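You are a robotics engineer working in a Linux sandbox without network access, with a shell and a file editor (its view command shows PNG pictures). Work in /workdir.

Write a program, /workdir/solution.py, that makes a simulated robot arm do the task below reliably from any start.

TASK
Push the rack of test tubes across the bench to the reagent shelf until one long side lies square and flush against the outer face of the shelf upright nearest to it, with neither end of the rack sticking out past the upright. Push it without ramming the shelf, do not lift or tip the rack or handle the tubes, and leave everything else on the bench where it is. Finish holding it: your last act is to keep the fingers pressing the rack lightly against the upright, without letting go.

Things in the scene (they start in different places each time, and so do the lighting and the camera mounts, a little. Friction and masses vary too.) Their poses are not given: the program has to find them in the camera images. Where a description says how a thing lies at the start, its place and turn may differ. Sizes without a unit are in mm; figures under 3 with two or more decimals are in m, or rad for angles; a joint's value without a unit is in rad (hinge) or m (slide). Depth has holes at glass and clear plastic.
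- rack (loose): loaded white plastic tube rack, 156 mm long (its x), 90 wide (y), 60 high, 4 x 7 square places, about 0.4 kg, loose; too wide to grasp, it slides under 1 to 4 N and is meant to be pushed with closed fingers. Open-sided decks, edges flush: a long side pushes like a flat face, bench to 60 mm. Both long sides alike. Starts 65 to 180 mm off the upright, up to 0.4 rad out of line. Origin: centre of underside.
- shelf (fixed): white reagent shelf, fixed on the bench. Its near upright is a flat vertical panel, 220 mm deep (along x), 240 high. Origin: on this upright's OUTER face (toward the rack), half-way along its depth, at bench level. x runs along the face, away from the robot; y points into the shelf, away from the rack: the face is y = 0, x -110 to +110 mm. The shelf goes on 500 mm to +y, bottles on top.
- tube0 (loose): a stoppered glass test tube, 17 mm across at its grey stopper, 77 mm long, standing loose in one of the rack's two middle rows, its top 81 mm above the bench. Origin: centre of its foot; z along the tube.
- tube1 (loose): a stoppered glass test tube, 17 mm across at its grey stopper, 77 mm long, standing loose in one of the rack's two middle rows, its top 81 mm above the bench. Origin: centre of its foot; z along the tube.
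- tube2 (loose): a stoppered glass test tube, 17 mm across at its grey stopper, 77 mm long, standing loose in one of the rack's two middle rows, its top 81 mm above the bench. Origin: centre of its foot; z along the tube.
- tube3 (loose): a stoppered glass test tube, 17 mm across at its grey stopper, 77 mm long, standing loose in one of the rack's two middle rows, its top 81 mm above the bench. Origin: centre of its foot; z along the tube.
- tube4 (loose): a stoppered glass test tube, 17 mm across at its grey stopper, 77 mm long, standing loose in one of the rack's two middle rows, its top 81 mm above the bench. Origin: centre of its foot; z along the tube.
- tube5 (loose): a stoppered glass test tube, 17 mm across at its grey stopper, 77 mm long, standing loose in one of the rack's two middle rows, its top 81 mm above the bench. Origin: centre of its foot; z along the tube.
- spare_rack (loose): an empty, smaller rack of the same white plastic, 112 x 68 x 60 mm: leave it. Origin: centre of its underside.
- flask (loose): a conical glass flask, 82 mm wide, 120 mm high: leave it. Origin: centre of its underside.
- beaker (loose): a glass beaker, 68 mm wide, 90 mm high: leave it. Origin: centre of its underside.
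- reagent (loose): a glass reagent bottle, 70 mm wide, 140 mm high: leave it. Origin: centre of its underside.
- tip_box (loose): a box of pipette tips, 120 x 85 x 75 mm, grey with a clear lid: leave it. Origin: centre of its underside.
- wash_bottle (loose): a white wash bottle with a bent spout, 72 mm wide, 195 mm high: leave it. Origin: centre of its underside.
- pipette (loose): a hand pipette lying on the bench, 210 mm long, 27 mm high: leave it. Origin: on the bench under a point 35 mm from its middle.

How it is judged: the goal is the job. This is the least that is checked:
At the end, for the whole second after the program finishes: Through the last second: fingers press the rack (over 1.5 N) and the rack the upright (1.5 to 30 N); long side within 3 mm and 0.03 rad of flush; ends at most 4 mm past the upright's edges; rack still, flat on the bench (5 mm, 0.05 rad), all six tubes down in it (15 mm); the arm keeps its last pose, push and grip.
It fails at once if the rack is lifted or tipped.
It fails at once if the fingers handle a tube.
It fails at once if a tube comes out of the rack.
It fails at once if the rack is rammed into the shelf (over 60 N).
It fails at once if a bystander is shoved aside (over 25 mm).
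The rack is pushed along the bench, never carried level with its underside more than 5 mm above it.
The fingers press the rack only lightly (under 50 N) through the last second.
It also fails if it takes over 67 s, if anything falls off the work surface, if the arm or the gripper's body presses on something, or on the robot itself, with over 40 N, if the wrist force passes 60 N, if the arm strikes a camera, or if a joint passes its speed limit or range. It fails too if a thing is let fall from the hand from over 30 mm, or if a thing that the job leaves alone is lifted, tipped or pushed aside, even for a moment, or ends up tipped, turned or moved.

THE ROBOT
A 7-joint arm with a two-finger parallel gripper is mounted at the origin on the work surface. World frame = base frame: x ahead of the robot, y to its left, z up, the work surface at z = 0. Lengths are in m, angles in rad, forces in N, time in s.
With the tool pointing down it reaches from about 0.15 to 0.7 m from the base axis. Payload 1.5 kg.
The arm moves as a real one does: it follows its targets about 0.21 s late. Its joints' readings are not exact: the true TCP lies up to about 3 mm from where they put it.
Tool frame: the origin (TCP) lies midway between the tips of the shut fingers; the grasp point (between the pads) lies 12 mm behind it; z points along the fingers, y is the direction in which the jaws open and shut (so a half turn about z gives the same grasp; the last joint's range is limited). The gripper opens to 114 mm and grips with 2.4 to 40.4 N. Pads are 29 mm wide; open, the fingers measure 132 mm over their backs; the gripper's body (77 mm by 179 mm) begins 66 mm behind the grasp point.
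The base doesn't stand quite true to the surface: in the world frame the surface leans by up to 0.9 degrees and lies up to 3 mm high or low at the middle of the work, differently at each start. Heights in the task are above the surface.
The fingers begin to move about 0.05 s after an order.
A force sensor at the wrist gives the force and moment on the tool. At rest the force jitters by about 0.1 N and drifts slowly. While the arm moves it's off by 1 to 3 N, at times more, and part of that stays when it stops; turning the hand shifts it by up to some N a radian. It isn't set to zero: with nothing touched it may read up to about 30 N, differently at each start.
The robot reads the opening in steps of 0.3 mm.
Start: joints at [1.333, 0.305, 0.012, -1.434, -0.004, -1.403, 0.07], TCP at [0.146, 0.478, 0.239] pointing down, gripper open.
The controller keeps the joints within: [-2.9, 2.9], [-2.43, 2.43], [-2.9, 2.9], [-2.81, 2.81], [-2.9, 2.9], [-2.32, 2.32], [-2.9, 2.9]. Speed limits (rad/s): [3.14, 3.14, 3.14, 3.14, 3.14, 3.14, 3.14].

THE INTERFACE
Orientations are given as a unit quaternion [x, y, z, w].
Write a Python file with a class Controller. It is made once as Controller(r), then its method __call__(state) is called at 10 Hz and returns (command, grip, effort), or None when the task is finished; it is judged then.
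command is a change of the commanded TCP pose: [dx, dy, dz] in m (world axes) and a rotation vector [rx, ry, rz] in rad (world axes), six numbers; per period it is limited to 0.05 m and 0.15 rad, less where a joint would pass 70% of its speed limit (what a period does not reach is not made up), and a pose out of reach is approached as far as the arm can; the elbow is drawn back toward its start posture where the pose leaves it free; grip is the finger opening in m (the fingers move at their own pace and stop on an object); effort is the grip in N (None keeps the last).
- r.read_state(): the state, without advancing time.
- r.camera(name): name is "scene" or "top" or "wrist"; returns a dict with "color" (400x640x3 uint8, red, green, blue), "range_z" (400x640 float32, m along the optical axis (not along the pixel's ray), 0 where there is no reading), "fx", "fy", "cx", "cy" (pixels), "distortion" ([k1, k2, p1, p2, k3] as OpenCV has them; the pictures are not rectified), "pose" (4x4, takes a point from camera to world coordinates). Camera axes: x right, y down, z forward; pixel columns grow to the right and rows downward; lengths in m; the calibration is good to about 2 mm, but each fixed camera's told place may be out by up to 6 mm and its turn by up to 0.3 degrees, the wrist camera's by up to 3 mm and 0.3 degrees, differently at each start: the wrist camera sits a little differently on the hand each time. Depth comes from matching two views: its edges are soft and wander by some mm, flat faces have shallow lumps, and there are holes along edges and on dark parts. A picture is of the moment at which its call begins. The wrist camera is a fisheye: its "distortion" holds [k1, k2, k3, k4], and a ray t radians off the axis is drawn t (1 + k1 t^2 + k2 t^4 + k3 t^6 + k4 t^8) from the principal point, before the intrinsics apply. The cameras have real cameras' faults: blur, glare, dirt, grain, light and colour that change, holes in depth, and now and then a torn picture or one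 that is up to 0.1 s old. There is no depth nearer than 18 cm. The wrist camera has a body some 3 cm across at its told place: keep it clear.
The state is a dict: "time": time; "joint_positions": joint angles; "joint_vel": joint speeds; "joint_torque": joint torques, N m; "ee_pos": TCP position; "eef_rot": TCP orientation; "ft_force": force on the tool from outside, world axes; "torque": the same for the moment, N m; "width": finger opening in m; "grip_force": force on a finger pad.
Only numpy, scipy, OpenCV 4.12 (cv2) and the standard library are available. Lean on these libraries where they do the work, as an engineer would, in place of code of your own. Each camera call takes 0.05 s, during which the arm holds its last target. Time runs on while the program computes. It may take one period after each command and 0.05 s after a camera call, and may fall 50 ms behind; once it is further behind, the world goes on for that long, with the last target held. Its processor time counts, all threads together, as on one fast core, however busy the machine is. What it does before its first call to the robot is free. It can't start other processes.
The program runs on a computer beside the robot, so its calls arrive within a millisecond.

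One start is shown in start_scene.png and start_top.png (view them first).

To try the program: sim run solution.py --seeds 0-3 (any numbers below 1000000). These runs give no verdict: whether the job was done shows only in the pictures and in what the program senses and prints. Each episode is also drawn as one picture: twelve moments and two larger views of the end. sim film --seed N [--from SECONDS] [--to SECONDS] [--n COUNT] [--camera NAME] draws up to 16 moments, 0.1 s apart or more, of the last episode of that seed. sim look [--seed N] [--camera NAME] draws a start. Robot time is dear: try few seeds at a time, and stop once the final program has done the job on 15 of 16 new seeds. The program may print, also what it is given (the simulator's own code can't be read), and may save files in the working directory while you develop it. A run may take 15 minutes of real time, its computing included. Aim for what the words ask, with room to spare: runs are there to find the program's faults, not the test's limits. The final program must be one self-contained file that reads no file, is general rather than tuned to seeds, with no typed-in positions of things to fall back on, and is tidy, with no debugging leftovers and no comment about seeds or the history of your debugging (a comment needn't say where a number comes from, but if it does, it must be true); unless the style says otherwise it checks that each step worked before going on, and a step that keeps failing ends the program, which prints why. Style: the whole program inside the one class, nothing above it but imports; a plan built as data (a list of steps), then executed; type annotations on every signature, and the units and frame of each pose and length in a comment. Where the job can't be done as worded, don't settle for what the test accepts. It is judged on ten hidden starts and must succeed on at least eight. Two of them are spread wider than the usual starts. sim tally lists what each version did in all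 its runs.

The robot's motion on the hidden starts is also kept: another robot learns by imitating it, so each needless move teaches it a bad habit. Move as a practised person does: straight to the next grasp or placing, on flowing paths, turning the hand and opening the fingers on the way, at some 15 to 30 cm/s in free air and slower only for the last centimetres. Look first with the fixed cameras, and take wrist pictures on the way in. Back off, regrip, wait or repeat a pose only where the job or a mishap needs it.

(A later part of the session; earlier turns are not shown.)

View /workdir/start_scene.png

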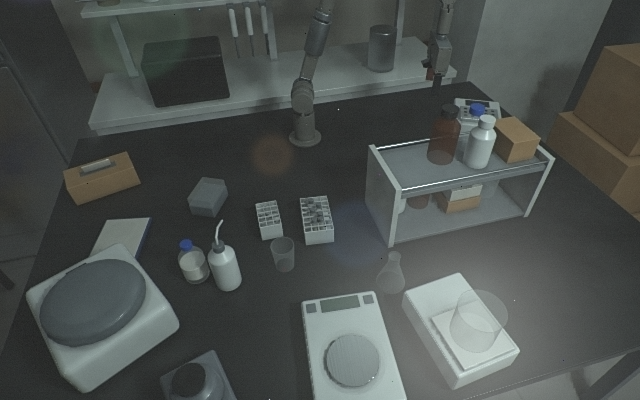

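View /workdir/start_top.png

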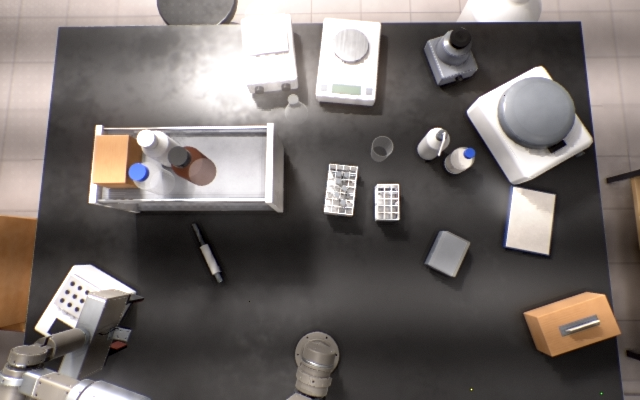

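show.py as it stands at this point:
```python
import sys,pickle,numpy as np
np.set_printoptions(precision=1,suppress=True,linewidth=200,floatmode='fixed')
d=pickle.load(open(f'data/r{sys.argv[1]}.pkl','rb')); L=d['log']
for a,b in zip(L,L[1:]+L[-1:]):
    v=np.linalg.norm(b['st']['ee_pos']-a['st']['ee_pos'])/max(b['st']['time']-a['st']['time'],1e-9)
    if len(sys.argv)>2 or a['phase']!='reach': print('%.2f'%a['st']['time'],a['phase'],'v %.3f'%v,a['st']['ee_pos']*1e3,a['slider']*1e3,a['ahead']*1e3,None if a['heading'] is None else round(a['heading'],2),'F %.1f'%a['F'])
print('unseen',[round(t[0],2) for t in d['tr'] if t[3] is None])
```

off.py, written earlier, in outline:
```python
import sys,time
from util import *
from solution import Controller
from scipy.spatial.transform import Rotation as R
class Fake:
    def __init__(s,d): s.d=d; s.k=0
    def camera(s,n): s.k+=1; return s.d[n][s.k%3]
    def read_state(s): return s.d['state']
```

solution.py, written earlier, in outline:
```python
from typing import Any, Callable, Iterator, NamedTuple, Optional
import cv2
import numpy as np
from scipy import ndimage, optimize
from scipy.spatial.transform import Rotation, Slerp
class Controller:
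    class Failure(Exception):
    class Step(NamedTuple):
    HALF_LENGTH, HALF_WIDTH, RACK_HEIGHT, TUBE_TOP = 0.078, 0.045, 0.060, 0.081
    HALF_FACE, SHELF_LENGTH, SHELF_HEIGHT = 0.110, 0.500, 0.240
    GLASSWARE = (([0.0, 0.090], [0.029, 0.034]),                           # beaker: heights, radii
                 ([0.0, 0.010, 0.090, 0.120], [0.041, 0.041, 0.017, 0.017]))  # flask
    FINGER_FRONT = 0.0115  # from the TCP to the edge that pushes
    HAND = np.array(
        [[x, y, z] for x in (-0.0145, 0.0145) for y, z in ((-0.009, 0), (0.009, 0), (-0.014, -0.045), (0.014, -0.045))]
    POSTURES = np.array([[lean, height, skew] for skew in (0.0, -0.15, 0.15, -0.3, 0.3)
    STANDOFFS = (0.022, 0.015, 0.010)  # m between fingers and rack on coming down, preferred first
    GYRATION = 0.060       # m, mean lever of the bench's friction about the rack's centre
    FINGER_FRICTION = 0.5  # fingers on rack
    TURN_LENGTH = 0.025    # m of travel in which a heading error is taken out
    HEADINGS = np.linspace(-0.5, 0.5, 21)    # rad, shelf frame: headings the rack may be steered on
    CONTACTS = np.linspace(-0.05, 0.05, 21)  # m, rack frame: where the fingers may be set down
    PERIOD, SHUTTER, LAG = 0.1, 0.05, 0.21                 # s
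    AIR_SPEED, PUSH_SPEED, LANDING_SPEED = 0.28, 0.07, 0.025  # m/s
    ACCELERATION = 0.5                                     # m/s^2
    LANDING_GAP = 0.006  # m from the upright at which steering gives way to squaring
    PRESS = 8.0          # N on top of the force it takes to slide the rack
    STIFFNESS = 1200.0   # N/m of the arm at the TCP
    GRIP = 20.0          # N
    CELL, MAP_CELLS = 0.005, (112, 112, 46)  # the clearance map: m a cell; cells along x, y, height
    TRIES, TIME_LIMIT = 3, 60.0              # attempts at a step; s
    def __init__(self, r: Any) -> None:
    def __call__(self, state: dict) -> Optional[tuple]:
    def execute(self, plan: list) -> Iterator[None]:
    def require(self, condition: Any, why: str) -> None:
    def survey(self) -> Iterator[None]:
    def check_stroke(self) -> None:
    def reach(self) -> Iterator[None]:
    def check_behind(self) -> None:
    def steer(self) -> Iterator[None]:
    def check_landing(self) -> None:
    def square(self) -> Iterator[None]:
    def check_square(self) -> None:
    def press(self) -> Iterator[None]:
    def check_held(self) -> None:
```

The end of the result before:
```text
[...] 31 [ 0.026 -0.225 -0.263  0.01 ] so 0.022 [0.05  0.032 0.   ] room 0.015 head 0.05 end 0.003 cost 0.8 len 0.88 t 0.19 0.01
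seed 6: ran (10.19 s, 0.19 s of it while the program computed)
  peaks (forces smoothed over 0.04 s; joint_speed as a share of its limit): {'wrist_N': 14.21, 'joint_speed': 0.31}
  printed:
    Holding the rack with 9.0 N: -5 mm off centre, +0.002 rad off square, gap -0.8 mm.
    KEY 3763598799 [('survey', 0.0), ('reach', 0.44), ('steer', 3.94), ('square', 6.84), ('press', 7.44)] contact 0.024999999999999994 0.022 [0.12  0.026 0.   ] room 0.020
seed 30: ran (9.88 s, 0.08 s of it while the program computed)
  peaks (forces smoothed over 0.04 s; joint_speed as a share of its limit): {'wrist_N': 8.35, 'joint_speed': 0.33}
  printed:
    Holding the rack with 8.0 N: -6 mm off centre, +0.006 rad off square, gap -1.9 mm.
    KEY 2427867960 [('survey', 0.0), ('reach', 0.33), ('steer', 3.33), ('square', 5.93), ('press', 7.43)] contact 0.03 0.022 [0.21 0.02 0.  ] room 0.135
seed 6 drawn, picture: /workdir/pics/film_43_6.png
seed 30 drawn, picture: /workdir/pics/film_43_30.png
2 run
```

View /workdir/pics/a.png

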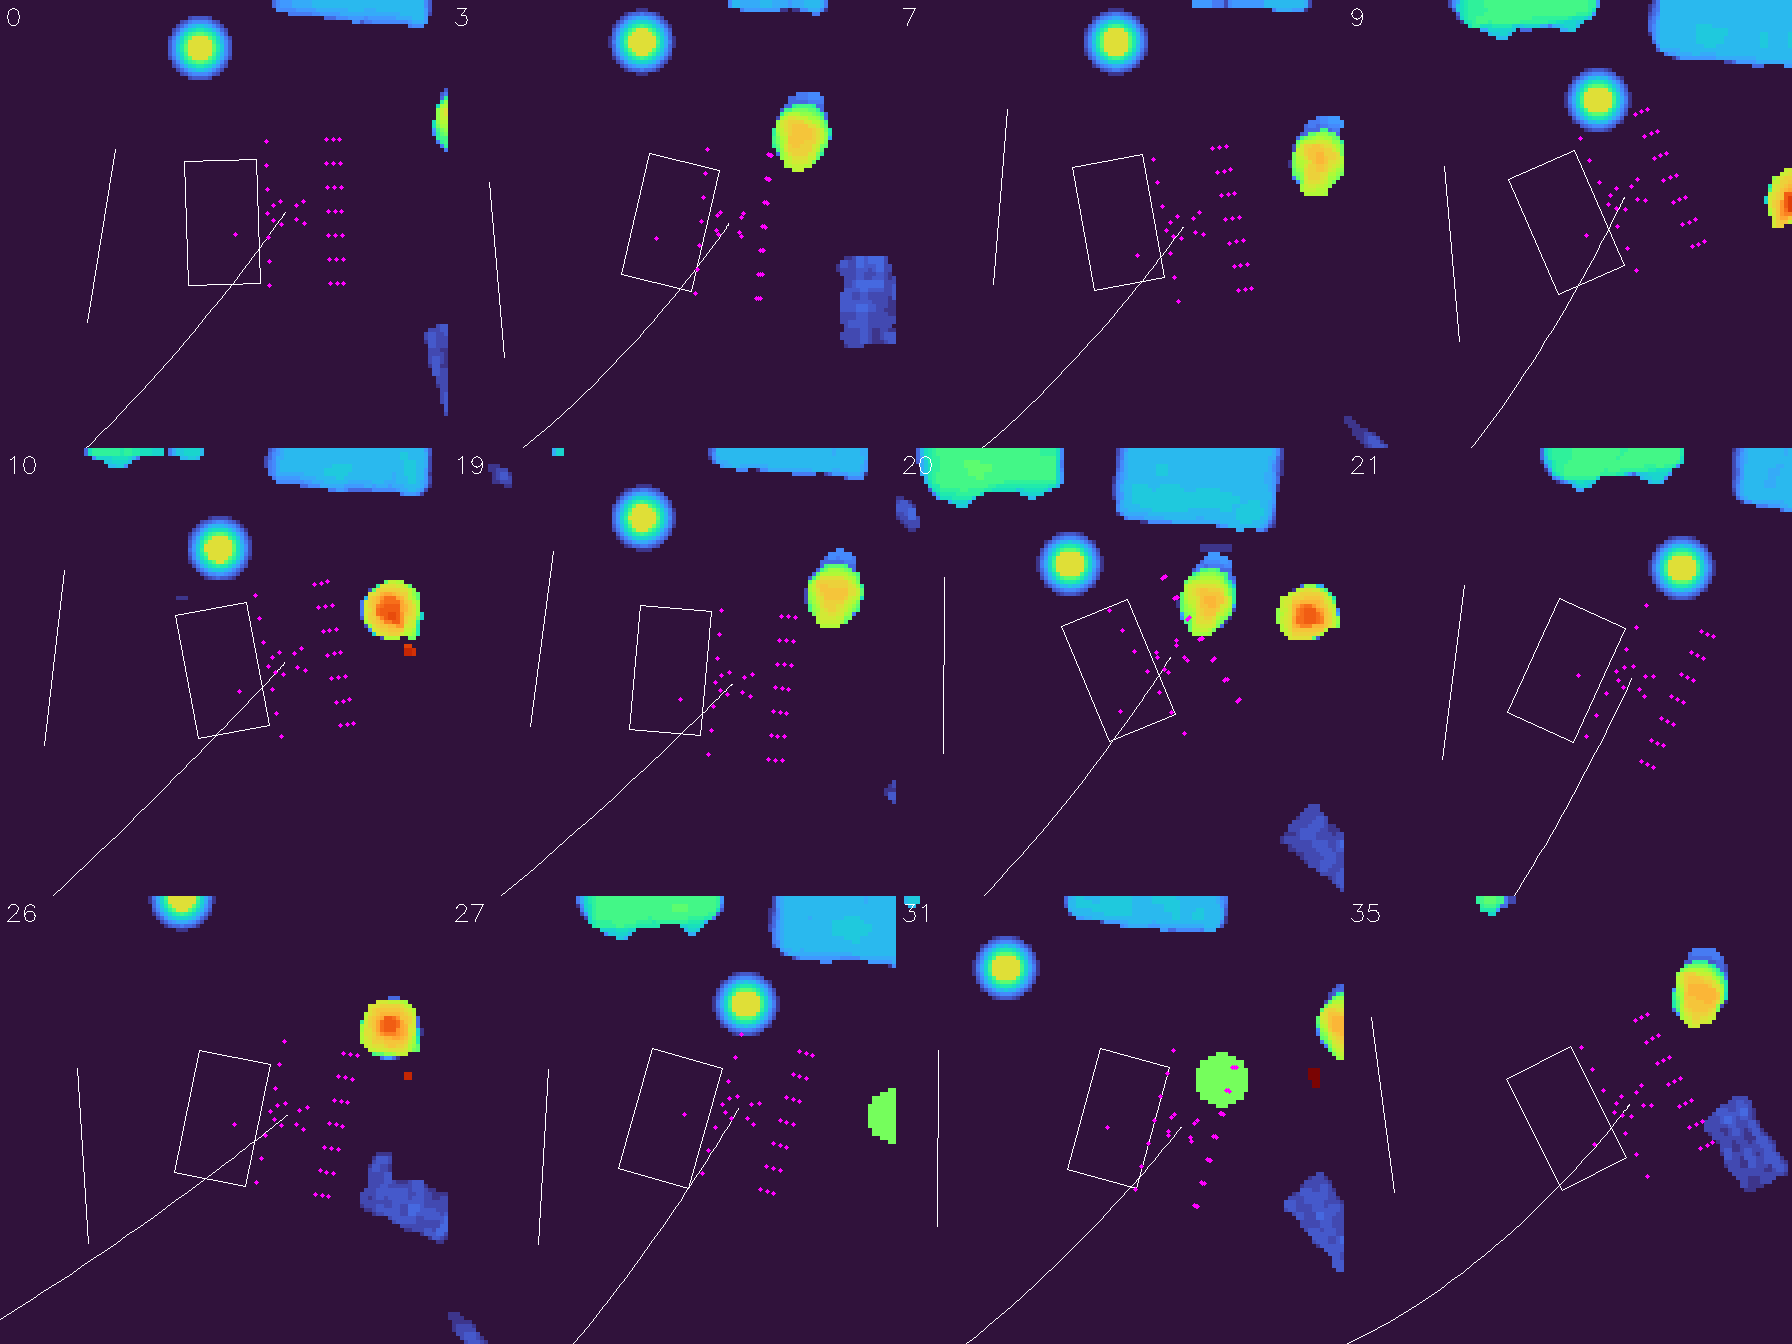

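```bash
cd /workdir; python3 show.py 6 all; python3 show.py 30
```

View /workdir/pics/film_43_6.png

```text
0.00 reach v 0.000 [141.8 478.5 236.5] [nan nan nan nan] [nan nan nan nan] None F -0.0
0.54 reach v 0.015 [141.9 478.5 236.6] [nan nan nan nan] [nan nan nan nan] None F -0.0
0.64 reach v 0.062 [141.9 477.4 237.6] [nan nan nan nan] [nan nan nan nan] None F -0.0
0.74 reach v 0.109 [143.9 471.6 238.0] [nan nan nan nan] [nan nan nan nan] None F -0.0
0.84 reach v 0.151 [147.1 461.2 238.1] [nan nan nan nan] [nan nan nan nan] None F -0.0
0.94 reach v 0.196 [151.3 446.7 238.2] [nan nan nan nan] [nan nan nan nan] None F -0.0
1.04 reach v 0.239 [157.4 428.0 238.1] [nan nan nan nan] [nan nan nan nan] None F -0.0
1.14 reach v 0.264 [166.5 405.9 237.9] [nan nan nan nan] [nan nan nan nan] None F -0.0
1.24 reach v 0.276 [178.2 382.3 237.5] [nan nan nan nan] [nan nan nan nan] None F -0.0
1.34 reach v 0.286 [191.5 358.0 236.9] [nan nan nan nan] [nan nan nan nan] None F -0.0
1.44 reach v 0.276 [205.6 333.2 236.0] [nan nan nan nan] [nan nan nan nan] None F -0.0
1.54 reach v 0.277 [221.5 310.7 234.9] [nan nan nan nan] [nan nan nan nan] None F -0.0
1.64 reach v 0.277 [238.3 288.8 233.6] [nan nan nan nan] [nan nan nan nan] None F -0.0
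1.74 reach v 0.276 [255.8 267.4 232.1] [nan nan nan nan] [nan nan nan nan] None F -0.0
1.84 reach v 0.277 [274.0 246.8 230.5] [nan nan nan nan] [nan nan nan nan] None F -0.0
1.94 reach v 0.273 [292.4 226.1 229.3] [nan nan nan nan] [nan nan nan nan] None F -0.0
2.04 reach v 0.273 [309.9 205.4 225.8] [nan nan nan nan] [nan nan nan nan] None F -0.0
2.14 reach v 0.273 [329.4 186.5 223.3] [nan nan nan nan] [nan nan nan nan] None F -0.0
2.24 reach v 0.274 [349.4 168.0 220.6] [nan nan nan nan] [nan nan nan nan] None F -0.0
2.34 reach v 0.275 [369.9 150.1 217.5] [nan nan nan nan] [nan nan nan nan] None F -0.0
2.44 reach v 0.276 [390.7 132.5 214.0] [nan nan nan nan] [nan nan nan nan] None F -0.0
2.54 reach v 0.289 [411.9 115.2 209.9] [nan nan nan nan] [nan nan nan nan] None F -0.0
2.64 reach v 0.282 [433.7  96.9 205.2] [nan nan nan nan] [nan nan nan nan] None F -0.0
2.74 reach v 0.272 [455.5  79.9 199.4] [nan nan nan nan] [nan nan nan nan] None F -0.0
2.89 reach v 0.265 [487.0  56.0 189.3] [nan nan nan nan] [nan nan nan nan] None F -0.0
3.04 reach v 0.263 [518.7  35.1 177.6] [nan nan nan nan] [nan nan nan nan] None F -0.0
3.19 reach v 0.236 [548.0  16.1 159.3] [nan nan nan nan] [nan nan nan nan] None F -0.0
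3.34 reach v 0.193 [568.8  -1.4 136.6] [nan nan nan nan] [nan nan nan nan] None F -0.0
3.44 reach v 0.177 [578.0  -7.0 120.6] [nan nan nan nan] [nan nan nan nan] None F -0.0
3.54 reach v 0.141 [584.6 -10.1 104.5] [nan nan nan nan] [nan nan nan nan] None F -0.0
3.64 reach v 0.119 [590.9 -10.9  91.9] [nan nan nan nan] [nan nan nan nan] None F -0.0
3.74 reach v 0.104 [592.9 -11.4  80.2] [nan nan nan nan] [nan nan nan nan] None F -0.0
3.84 reach v 0.086 [592.9 -11.4  69.8] [nan nan nan nan] [nan nan nan nan] None F -0.0
3.94 steer v 0.064 [592.3 -11.3  61.2] [  60.6 -171.1 -131.1   27.8] [  60.6 -171.1 -131.1   28.0] 0.05 F -0.9
4.09 steer v 0.051 [592.9 -11.4  51.6] [  60.7 -171.0 -130.6   28.4] [  60.7 -171.0 -130.6   27.5] 0.05 F 0.1
4.24 steer v 0.043 [592.9  -9.8  44.2] [  60.6 -171.1 -133.9   28.3] [  60.6 -171.1 -133.9   25.7] 0.1 F -0.5
4.39 steer v 0.053 [592.5  -5.2  39.6] [  60.6 -170.9 -133.1   27.0] [  60.4 -167.8 -117.9   27.1] 0.1 F -0.7
4.54 steer v 0.060 [593.4   2.2  36.9] [  60.7 -171.0 -133.0   26.4] [  62.1 -160.4  -51.6   27.2] 0.1 F -0.2
4.69 steer v 0.065 [595.6  10.7  34.7] [  61.1 -170.2 -121.6   26.0] [  61.7 -156.2  -33.1   26.0] 0.1 F 0.4
4.84 steer v 0.082 [600.7  19.1  34.8] [  62.0 -163.3  -52.2   26.3] [  60.6 -148.6   27.5   26.3] 0.1 F 0.1
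4.99 steer v 0.070 [603.7  31.0  34.8] [  61.1 -153.2   12.1   26.5] [  56.8 -138.3   70.5   26.5] 0.1 F 0.6
5.14 steer v 0.078 [603.4  41.5  34.5] [  59.1 -143.6   41.3   26.3] [  51.7 -128.9   66.8   26.3] 0.1 F 1.2
5.29 steer v 0.068 [601.4  52.8  32.7] [  55.8 -134.0   69.3   25.6] [  47.6 -119.4   86.9   25.6] 0.1 F 0.5
5.44 steer v 0.068 [597.0  62.0  32.2] [  51.3 -125.3   71.0   25.3] [  42.8 -110.9   82.4   25.0] 0.1 F 0.9
5.59 steer v 0.048 [592.1  71.0  32.0] [  47.3 -118.8   69.6   24.2] [  38.8 -104.5   76.6   23.9] 0.1 F 1.4
5.74 steer v 0.060 [587.8  76.7  31.9] [  41.6 -111.0   66.4   25.3] [ 33.3 -96.5  79.8  25.3] 0.05 F 1.5
5.89 steer v 0.069 [583.4  84.6  31.8] [  36.9 -103.4   70.7   25.3] [ 28.7 -89.6  82.0  23.9] 0.05 F 2.4
6.04 steer v 0.069 [578.4  93.6  31.9] [ 31.6 -94.5  71.9  25.3] [ 23.8 -81.3  82.5  22.5] 0.05 F 2.2
6.19 steer v 0.064 [572.8 102.4  31.9] [ 25.9 -85.8  67.0  25.3] [ 18.8 -73.8  76.8  22.4] 0.05 F 1.8
6.34 steer v 0.056 [567.4 110.3  32.0] [ 20.3 -78.0  62.5  25.4] [ 14.4 -67.8  70.9  22.9] 0.05 F 1.6
6.49 steer v 0.046 [562.6 117.1  32.1] [ 15.6 -71.3  56.6  25.4] [ 10.7 -62.7  63.7  23.5] 0.05 F 1.7
6.64 steer v 0.038 [558.6 122.8  32.1] [ 11.7 -65.6  55.5  25.2] [  7.5 -58.3  61.2  23.9] 0.05 F 2.4
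6.79 square v 0.032 [555.4 127.6  32.2] [  8.5 -61.0  51.1  25.4] [  5.0 -54.8  56.1  24.4] 0.05 F 2.3
6.94 square v 0.044 [552.8 131.6  32.2] [  5.8 -56.8  50.6  25.3] [  2.2 -50.3  55.8  24.6] 0.05 F 2.0
7.09 square v 0.033 [549.7 137.4  32.2] [  2.8 -51.2  47.3  25.4] [ -0.2 -45.7  51.9  22.9] 0.05 F 2.1
7.24 square v 0.026 [546.8 141.4  32.3] [  0.6 -47.1  36.9  25.2] [ -0.2 -45.7  38.0  19.3] 0.05 F 2.2
7.39 press v 0.020 [543.2 143.1  32.4] [ -1.7 -44.7   4.4  25.4] [ -1.7 -44.7   4.4  19.2] 0.05 F 1.5
7.54 press v 0.008 [540.2 143.4  32.4] [ -1.7 -44.7   4.4  25.4] [ -1.7 -44.7   4.4  19.2] 0.05 F 2.0
7.64 press v 0.002 [539.4 143.4  32.4] [ -1.7 -44.7   4.4  25.4] [ -1.7 -44.7   4.4  19.2] 0.05 F 2.2
7.74 press v 0.000 [539.2 143.4  32.5] [ -1.7 -44.7   4.4  25.4] [ -1.7 -44.7   4.4  19.2] 0.05 F 2.5
7.84 press v 0.000 [539.2 143.4  32.5] [ -1.7 -44.7   4.4  25.4] [ -1.7 -44.7   4.4  19.2] 0.05 F 3.1
7.94 press v 0.000 [539.2 143.5  32.4] [ -1.7 -44.7   4.4  25.4] [ -1.7 -44.7   4.4  19.2] 0.05 F 4.1
8.04 press v 0.000 [539.2 143.5  32.5] [ -1.7 -44.7   4.4  25.4] [ -1.7 -44.7   4.4  19.2] 0.05 F 5.1
8.14 press v 0.000 [539.2 143.5  32.5] [ -1.7 -44.7   4.4  25.4] [ -1.7 -44.7   4.4  19.2] 0.05 F 5.9
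8.24 press v 0.000 [539.2 143.6  32.5] [ -1.7 -44.7   4.4  25.4] [ -1.7 -44.7   4.4  19.2] 0.05 F 6.4
8.34 press v 0.000 [539.2 143.6  32.5] [ -1.7 -44.7   4.4  25.4] [ -1.7 -44.7   4.4  19.2] 0.05 F 7.1
8.44 press v 0.000 [539.2 143.6  32.5] [ -1.7 -44.7   4.4  25.4] [ -1.7 -44.7   4.4  19.2] 0.05 F 7.5
8.54 press v 0.000 [539.2 143.6  32.5] [ -1.7 -44.7   4.4  25.4] [ -1.7 -44.7   4.4  19.2] 0.05 F 8.2
8.64 press v 0.000 [539.2 143.7  32.5] [ -1.7 -44.7   4.4  25.4] [ -1.7 -44.7   4.4  19.2] 0.05 F 8.7
8.74 press v 0.000 [539.2 143.7  32.5] [ -5.3 -44.4   2.4  25.3] [ -5.3 -44.3   2.6  25.3] 0.05 F 9.0
unseen []
3.33 steer v 0.072 [554.9  99.8  51.4] [  39.3 -149.3 -304.4   30.7] [  39.3 -149.3 -304.4   31.7] 0.05 F -0.1
3.48 steer v 0.064 [557.3  98.8  40.8] [  39.3 -149.7 -303.6   33.0] [  39.3 -149.7 -303.6   32.1] 0.05 F 0.6
3.63 steer v 0.047 [555.9 100.8  31.5] [  39.2 -149.7 -304.6   31.4] [  39.2 -149.7 -304.6   28.7] 0.1 F 0.3
3.78 steer v 0.059 [556.2 104.7  25.6] [  39.1 -149.5 -302.7   30.7] [  39.7 -147.3 -282.7   33.5] 0.05 F 0.6
3.93 steer v 0.069 [557.9 112.2  21.1] [  39.3 -149.7 -301.8   29.8] [  44.2 -142.0 -195.7   31.1] 0.05 F 0.2
4.08 steer v 0.073 [565.3 119.3  20.5] [  40.2 -148.5 -278.1   32.9] [  44.5 -137.9 -158.8   32.9] 0.05 F 1.6
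4.23 steer v 0.070 [573.0 127.1  20.5] [  42.9 -142.8 -190.9   32.9] [  44.9 -130.5  -81.1   32.9] 0.05 F 0.4
4.38 steer v 0.067 [578.2 136.3  20.4] [  44.2 -135.6 -116.6   32.8] [  42.7 -121.6  -31.0   32.8] 0.0 F 1.0
4.53 steer v 0.064 [581.1 145.9  20.4] [  44.2 -127.5  -62.8   32.9] [  38.1 -112.9  -22.0   32.8] 0.0 F 1.7
4.68 steer v 0.073 [578.7 155.2  20.2] [  43.2 -123.4  -50.7   30.5] [  37.0 -109.2  -19.8   28.2] 0.05 F 1.0
4.83 steer v 0.076 [575.5 165.6  19.5] [  36.8 -109.4  -12.2   32.2] [ 29.8 -94.7  28.8  32.2] 0.05 F 1.6
4.98 steer v 0.076 [570.4 175.8  18.1] [ 32.4 -99.9   2.6  31.1] [ 25.2 -85.6  36.7  30.3] 0.05 F 0.7
5.13 steer v 0.069 [565.0 185.8  18.2] [ 26.5 -89.8  14.5  30.9] [ 19.5 -76.2  46.5  28.1] 0.05 F 1.1
5.28 steer v 0.061 [559.9 194.7  19.1] [ 21.4 -81.3  33.8  30.2] [ 14.9 -69.3  59.7  27.6] 0.05 F 0.9
5.43 steer v 0.050 [555.0 202.5  19.6] [ 16.5 -73.5  45.1  29.7] [ 11.2 -64.0  64.7  27.6] 0.05 F 1.1
5.58 steer v 0.041 [550.7 208.8  19.7] [ 12.3 -67.1  48.8  29.6] [  8.0 -59.5  64.2  27.8] 0.05 F 1.3
5.73 steer v 0.034 [547.1 213.8  19.7] [  8.6 -62.2  52.1  29.6] [  5.1 -56.0  64.7  28.2] 0.05 F 1.2
5.88 square v 0.028 [544.1 217.9  19.6] [  5.6 -58.1  55.2  29.7] [  2.6 -53.0  65.6  28.5] 0.05 F 1.1
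6.03 square v 0.038 [541.7 221.3  19.5] [  3.1 -54.6  57.4  29.7] [  0.1 -49.3  68.1  27.4] 0.05 F 1.6
6.18 square v 0.030 [538.2 225.8  19.5] [  0.0 -50.0  55.4  29.7] [ -2.1 -46.1  63.3  25.0] 0.05 F 1.0
6.33 square v 0.028 [534.4 228.2  19.6] [ -2.7 -46.8  42.4  29.4] [ -3.2 -45.9  44.1  22.5] 0.05 F 1.3
6.48 square v 0.028 [530.1 228.1  19.6] [ -2.7 -46.8  38.7  25.5] [ -2.7 -46.8  38.7  18.7] 0.05 F 0.7
6.63 square v 0.024 [525.9 227.8  19.4] [ -2.6 -46.9  38.2  21.3] [ -3.2 -45.7  37.8  16.0] 0.05 F 0.9
6.78 square v 0.024 [522.3 227.8  19.4] [ -3.0 -46.6  36.4  18.3] [ -3.5 -45.8  35.3  13.2] 0.05 F 1.1
6.93 square v 0.021 [518.7 227.7  19.2] [ -3.2 -46.5  33.0  14.9] [ -3.4 -46.0  32.0  10.0] 0.05 F 0.9
7.08 square v 0.020 [515.5 227.6  19.2] [ -3.2 -46.3  32.4  11.8] [ -3.7 -45.3  29.5   7.6] 0.05 F 1.0
7.23 square v 0.021 [512.5 228.2  19.2] [ -3.9 -45.5  25.6   9.8] [ -4.2 -44.9  23.4   5.8] 0.05 F 0.9
7.38 press v 0.016 [509.5 228.8  19.1] [ -4.6 -44.6  15.1   7.9] [ -4.6 -44.6  15.1   4.2] 0.05 F 0.8
7.53 press v 0.010 [507.0 228.9  19.1] [ -4.6 -44.6  15.1   7.9] [ -4.6 -44.6  15.1   4.2] 0.05 F 1.2
7.63 press v 0.006 [506.2 229.5  19.1] [ -4.6 -44.6  15.1   7.9] [ -4.6 -44.6  15.1   4.2] 0.05 F 1.1
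7.73 press v 0.001 [505.9 230.0  19.1] [ -4.6 -44.6  15.1   7.9] [ -4.6 -44.6  15.1   4.2] 0.05 F 1.9
7.83 press v 0.002 [505.9 230.0  19.0] [ -4.6 -44.6  15.1   7.9] [ -4.6 -44.6  15.1   4.2] 0.05 F 1.9
7.93 press v 0.001 [505.9 230.2  19.0] [ -4.6 -44.6  15.1   7.9] [ -4.6 -44.6  15.1   4.2] 0.05 F 2.8
8.03 press v 0.001 [505.9 230.3  19.0] [ -4.6 -44.6  15.1   7.9] [ -4.6 -44.6  15.1   4.2] 0.05 F 4.8
8.13 press v 0.000 [505.8 230.3  19.0] [ -4.6 -44.6  15.1   7.9] [ -4.6 -44.6  15.1   4.2] 0.05 F 6.8
8.23 press v 0.000 [505.8 230.3  19.1] [ -4.6 -44.6  15.1   7.9] [ -4.6 -44.6  15.1   4.2] 0.05 F 7.3
8.33 press v 0.000 [505.8 230.4  19.1] [ -4.6 -44.6  15.1   7.9] [ -4.6 -44.6  15.1   4.2] 0.05 F 7.7
8.43 press v 0.000 [505.8 230.3  19.1] [ -5.5 -43.6   5.6   5.8] [ -5.5 -43.5   5.6   5.8] 0.05 F 8.0
unseen []
```

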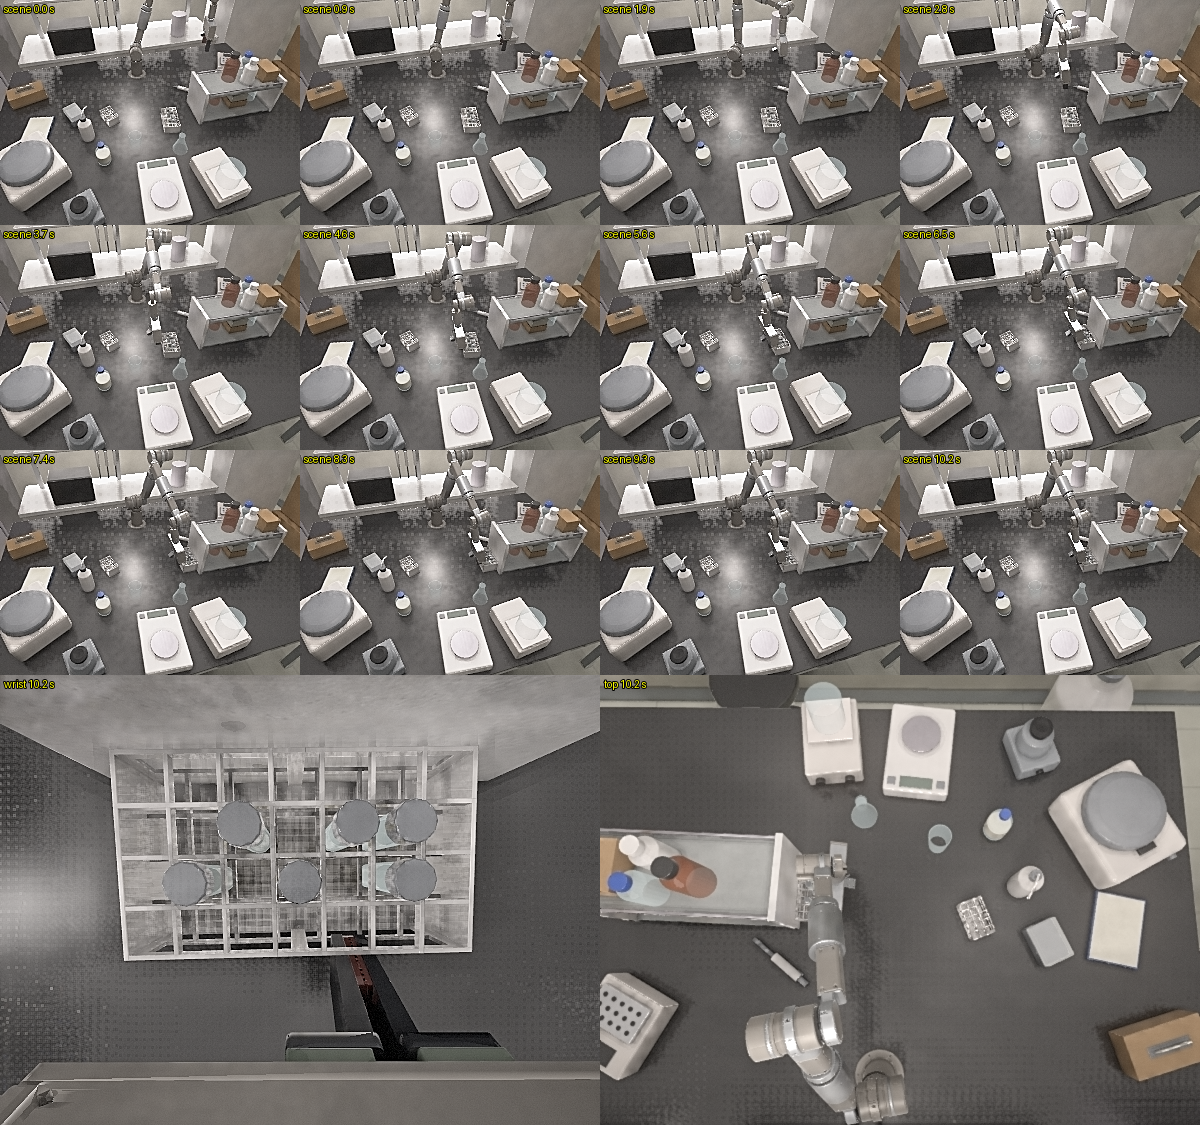

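```bash
cd /workdir; python3 - <<'E'
import pickle,numpy as np
from solution import Controller
from scipy.optimize import least_squares
np.set_printoptions(precision=1,suppress=True,linewidth=200,floatmode='fixed')
for s in (6,30):
    d=pickle.load(open(f'data/r{s}.pkl','rb')); L=d['log']
    print('start',L[0]['st']['ee_pos']*1e3,'end meas-target',(L[-1]['st']['ee_pos']-L[-1]['target'])*1e3,'F',L[-1]['st']['ft_force']-[l for l in L if l['phase']=='reach'][-1]['st']['ft_force'])
    T=np.array([l['st']['time'] for l in L]); tg=np.array([l['target'] for l in L])
    for l in L[3::3]:
        t=l['st']['time']; print('  %.2f'%t,l['phase'],(l['st']['ee_pos']-[np.interp(t-.21,T[1:],tg[:-1,k]) for k in range(3)])*1e3, l['st']['ft_force']-L[0]['st']['ft_force'])
    for t in d['tr'][:9]: print('  ',round(t[0],2),t[1],t[3]*1e3,'bench %.1f'%(t[5]@[*t[3][:2],1]*1e3))
    S=[l for l in L if l['phase']=='steer'][5:]
    c=Controller(None)
    def res(p):
        c.GYRATION,c.FINGER_FRICTION=p; o=[]
        for a,b in zip(S,S[3:]):
            o+=list((c.follow(a['slider'],a['finger'],b['finger'])[0]-b['slider'])*[1,1,.06,1])
        return o
    r=least_squares(res,[.06,.55]); print('c,mu',r.x*1e3,np.std(r.fun)*1e3)
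E
```

```text
start [141.8 478.5 236.5] end meas-target [  8.8 -15.3   4.7] F [ 1.7 -9.1 10.1]
  0.74 reach [ 1.4 -2.0  1.6] [-0.2  0.4  1.2]
  1.04 reach [ 5.7 -3.6  2.5] [-0.3  0.8 -0.8]
  1.34 reach [ 6.4 -0.9  3.2] [ 0.7  0.4 -0.0]
  1.64 reach [ 5.4 -1.3  2.9] [-1.0  0.2  0.1]
  1.94 reach [ 4.0 -1.2  3.3] [-0.2  0.6 -0.3]
  2.24 reach [ 1.0 -1.0  1.9] [-0.5 -0.2  0.2]
  2.54 reach [0.4 0.5 2.5] [ 0.4 -0.6  1.4]
  2.89 reach [ 0.1 -0.4  4.2] [-1.1 -0.6 -0.0]
  3.34 reach [-2.9 -1.6  7.5] [0.8 0.7 1.1]
  3.64 reach [ 3.7 -0.7  6.3] [-0.8  0.4  0.6]
  3.94 steer [2.9 0.3 3.3] [-0.3  0.8 -0.1]
  4.39 steer [ 3.8 -1.2  3.2] [-0.6  0.6  0.3]
  4.84 steer [ 3.0 -4.2  1.3] [-0.2 -0.1 -0.2]
  5.29 steer [ 6.0 -1.0  0.7] [-0.2 -0.6  1.3]
  5.74 steer [ 6.5 -5.2  3.4] [ 0.5 -1.6  6.5]
  6.19 steer [ 7.6 -6.5  4.4] [ 0.2 -1.9  7.9]
  6.64 steer [ 7.8 -6.1  4.6] [ 0.5 -2.5  7.7]
  7.09 square [ 7.1 -4.4  4.6] [ 0.3 -2.2  8.6]
  7.54 press [ 8.8 -2.9  4.7] [ 2.4 -2.1  6.9]
  7.84 press [ 9.1 -6.1  4.7] [ 2.9 -3.2  7.1]
  8.14 press [  9.0 -10.5   4.7] [ 2.1 -6.1  8.8]
  8.44 press [  8.8 -13.5   4.7] [ 1.8 -7.6  9.8]
  8.74 press [  8.8 -15.3   4.7] [ 1.4 -9.1 10.2]
   2.79 reach [ 578.7   70.5 -164.0] bench 7.8
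   2.94 reach [ 578.2   70.2 -164.6] bench 7.6
   3.09 reach [ 577.4   69.8 -165.8] bench 7.4
   3.24 reach [ 577.8   69.4 -164.0] bench 7.2
   3.99 steer [ 577.5   68.7 -163.9] bench 6.5
   4.14 steer [ 577.5   68.8 -163.4] bench 6.5
   4.29 steer [ 577.5   68.7 -166.8] bench 6.5
   4.44 steer [ 577.5   68.9 -165.9] bench 6.5
   4.59 steer [ 577.5   68.9 -165.9] bench 6.5
c,mu [ 57.6 602.7] 1.003072856140087
start [144.8 477.6 236.6] end meas-target [ 1.3 -8.6  2.1] F [ 1.8 -7.9  1.5]
  0.63 reach [ 0.1 -1.5  1.0] [-1.1  0.7  0.2]
  0.93 reach [ 0.5 -1.3  1.5] [-1.7 -0.2  0.5]
  1.23 reach [1.3 0.3 2.6] [-0.9  1.6 -0.5]
  1.53 reach [0.6 1.4 2.4] [-1.2  0.1 -0.1]
  1.83 reach [0.5 1.4 3.9] [-0.2  1.3  0.0]
  2.13 reach [-2.8  1.0  2.1] [-0.8 -0.6  0.4]
  2.58 reach [-6.8  4.2  5.7] [-0.6 -0.1  0.4]
  2.93 reach [-5.3 -0.2  4.8] [0.0 0.7 0.3]
  3.23 reach [-0.9  0.8  3.5] [-0.9  0.4  0.4]
  3.63 steer [0.7 1.1 3.7] [-0.9  0.2 -0.3]
  4.08 steer [-1.5 -0.2  1.5] [-2.2 -1.2  0.4]
  4.53 steer [ 1.8 -1.5  1.9] [-0.2 -1.2  0.4]
  4.98 steer [ 2.2 -0.7 -0.1] [-0.2 -0.2  0.8]
  5.43 steer [ 1.6 -0.2  1.8] [-0.4 -0.6 -0.7]
  5.88 square [ 1.5 -0.0  2.0] [-1.0 -0.6 -0.7]
  6.33 square [1.3 1.3 2.2] [-0.2 -0.8 -0.3]
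  6.78 square [1.7 0.5 2.1] [-0.2 -0.6  0.1]
  7.23 square [ 1.8 -0.0  2.0] [-0.5 -0.4 -0.2]
  7.63 press [1.4 0.8 2.0] [-0.7 -0.7  0.1]
  7.93 press [ 1.3 -2.9  2.0] [-0.4 -2.3  1.4]
  8.23 press [ 1.3 -7.1  2.1] [ 0.6 -6.9  1.9]
   2.18 reach [ 551.3  180.9 -279.6] bench -2.0
   2.33 reach [ 548.1  181.6 -284.1] bench -2.1
   2.48 reach [ 548.1  181.3 -276.0] bench -2.2
   2.63 reach [ 547.0  181.3 -278.1] bench -2.2
   3.38 steer [ 546.0  180.7 -278.9] bench -2.2
   3.53 steer [ 546.0  180.3 -278.1] bench -2.2
   3.68 steer [ 545.9  180.4 -279.2] bench -2.1
   3.83 steer [ 545.8  180.5 -277.2] bench -2.1
   3.98 steer [ 546.0  180.3 -276.4] bench -2.1
c,mu [ 55.6 598.4] 1.4212390822373726
```

```bash
cd /workdir; python3 - <<'E'
from off import *
np.set_printoptions(precision=1,suppress=True,linewidth=200,floatmode='fixed')
for s in (6,30):
    d=pickle.load(open(f'data/r{s}.pkl','rb')); L=d['log']; c=Controller(None)
    for l in L:
        if l['phase'] in('steer','square'):
            Rm=R.from_quat(l['st']['eef_rot']).as_matrix()
            print(s,'%.2f'%l['st']['time'],'loose %.1f'%(1e3*(-.045-c.spin(l['finger']-l['slider'][:2],-l['slider'][2])[1])),'h %.1f'%(1e3*(l['st']['ee_pos'][2]-d['tr'][8][5]@[*l['st']['ee_pos'][:2],1])),'lean %.2f'%Rm[2,0],l['st']['ft_force']-L[0]['st']['ft_force'])
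log,cams=pickle.load(open('data/e1.pkl','rb'))
c=make(8); ims=[]
P=[]
for i in (3,4,5,6,7):
    c.robot.camera=lambda n:cams[i]; v=c.look('wrist'); p=c.fit_rack(v,np.array([.514,.024,-.01]),.02)
    q=v['points'].reshape(-1,3); q=q[np.isfinite(q[:,2])]; l=c.spin(q[:,:2]-p[:2],-p[2]); k=(abs(l[:,0])<.065)&(abs(l[:,1])<.06); P.append(np.c_[l[k],q[k,2]])
P=np.vstack(P); H=np.histogram2d(P[:,2],P[:,1],bins=(100,120),range=[[-.005,.095],[-.06,.06]])[0]
a=cv2.resize(np.clip(np.log1p(H[::-1])*50,0,255).astype(np.uint8),(840,700),interpolation=0)
b=cv2.resize(cams[2]['color'][140:290,460:640,::-1],(840,700),interpolation=cv2.INTER_CUBIC)
cv2.imwrite('pics/a.png',np.hstack([np.dstack([a]*3),b]))
cv2.imwrite('pics/b.png',np.vstack([cv2.resize(cv2.convertScaleAbs(x[150:400,200:520,::-1],alpha=1.8),None,fx=3,fy=3,interpolation=cv2.INTER_CUBIC) for x in (cams[9]['color'],pickle.load(open('data/r6.pkl','rb'))['last']['wrist']['color'])]))
E
```

View /workdir/pics/a.png

View /workdir/pics/b.png

```text
6 3.94 loose 20.2 h 55.2 lean 0.12 [-0.3  0.8 -0.1]
6 4.09 loose 20.2 h 45.6 lean 0.12 [-0.4 -0.2  0.3]
6 4.24 loose 18.4 h 38.2 lean 0.12 [-0.1  0.4  0.3]
6 4.39 loose 14.2 h 33.6 lean 0.12 [-0.6  0.6  0.3]
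6 4.54 loose 6.7 h 30.8 lean 0.12 [-0.8  0.1  1.0]
6 4.69 loose -1.0 h 28.7 lean 0.12 [-1.3 -0.5  1.3]
6 4.84 loose -1.1 h 28.7 lean 0.12 [-0.2 -0.1 -0.2]
6 4.99 loose -1.3 h 28.7 lean 0.12 [-0.1 -0.7 -0.5]
6 5.14 loose -1.5 h 28.4 lean 0.13 [-0.4 -1.3  1.5]
6 5.29 loose -2.2 h 26.6 lean 0.15 [-0.2 -0.6  1.3]
6 5.44 loose -2.4 h 25.9 lean 0.17 [ 0.7 -1.0  3.1]
6 5.59 loose -4.9 h 25.6 lean 0.19 [ 0.5 -1.5  5.0]
6 5.74 loose -2.7 h 25.5 lean 0.20 [ 0.5 -1.6  6.5]
6 5.89 loose -2.7 h 25.4 lean 0.20 [ 0.9 -2.5  7.1]
6 6.04 loose -2.6 h 25.3 lean 0.21 [ 0.8 -2.3  7.6]
6 6.19 loose -2.7 h 25.3 lean 0.21 [ 0.2 -1.9  7.9]
6 6.34 loose -2.7 h 25.3 lean 0.21 [ 0.6 -1.7  7.9]
6 6.49 loose -2.9 h 25.3 lean 0.21 [ 0.8 -1.8  7.8]
6 6.64 loose -2.8 h 25.3 lean 0.21 [ 0.5 -2.5  7.7]
6 6.79 loose -2.9 h 25.3 lean 0.21 [ 1.1 -2.4  8.6]
6 6.94 loose -2.7 h 25.3 lean 0.21 [ 1.1 -2.2  8.7]
6 7.09 loose -2.8 h 25.3 lean 0.21 [ 0.3 -2.2  8.6]
6 7.24 loose -2.8 h 25.3 lean 0.21 [ 0.9 -2.4  8.0]
30 3.33 loose 19.1 h 53.3 lean 0.21 [-0.0  0.6  0.3]
30 3.48 loose 19.1 h 42.8 lean 0.21 [-0.6 -0.1  0.4]
30 3.63 loose 17.5 h 33.4 lean 0.21 [-0.9  0.2 -0.3]
30 3.78 loose 13.9 h 27.6 lean 0.21 [-0.9 -0.1  0.3]
30 3.93 loose 6.1 h 23.1 lean 0.21 [-1.5  0.2  0.1]
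30 4.08 loose -0.6 h 22.4 lean 0.21 [-2.2 -1.2  0.4]
30 4.23 loose -0.8 h 22.3 lean 0.21 [-1.3  0.0  0.9]
30 4.38 loose -0.8 h 22.1 lean 0.21 [-1.5 -0.6  0.9]
30 4.53 loose -0.7 h 22.1 lean 0.21 [-0.2 -1.2  0.4]
30 4.68 loose -5.5 h 21.9 lean 0.21 [-0.5 -0.5  0.4]
30 4.83 loose -0.9 h 21.2 lean 0.21 [-0.5 -1.2  0.5]
30 4.98 loose -1.2 h 19.9 lean 0.21 [-0.2 -0.2  0.8]
30 5.13 loose -0.9 h 20.1 lean 0.21 [-0.4 -0.6 -1.6]
30 5.28 loose -0.8 h 21.1 lean 0.21 [-0.8 -0.5 -1.3]
30 5.43 loose -0.7 h 21.6 lean 0.21 [-0.4 -0.6 -0.7]
30 5.58 loose -0.4 h 21.8 lean 0.21 [-0.7 -0.9 -0.8]
30 5.73 loose -0.5 h 21.8 lean 0.21 [-0.6 -0.8 -0.7]
30 5.88 loose -0.5 h 21.8 lean 0.21 [-1.0 -0.6 -0.7]
30 6.03 loose -0.4 h 21.8 lean 0.21 [-0.8 -1.2 -0.4]
30 6.18 loose -0.5 h 21.8 lean 0.21 [-0.5 -0.6 -0.4]
30 6.33 loose -0.2 h 21.9 lean 0.21 [-0.2 -0.8 -0.3]
30 6.48 loose -0.5 h 22.0 lean 0.21 [-0.6 -0.2 -0.1]
30 6.63 loose -0.5 h 21.9 lean 0.21 [-0.6 -0.4 -0.4]
30 6.78 loose -0.6 h 21.8 lean 0.21 [-0.2 -0.6  0.1]
30 6.93 loose -0.6 h 21.8 lean 0.21 [-0.7 -0.4 -0.2]
30 7.08 loose -0.5 h 21.7 lean 0.21 [-0.4 -0.5 -0.3]
30 7.23 loose -0.5 h 21.8 lean 0.21 [-0.5 -0.4 -0.2]
```

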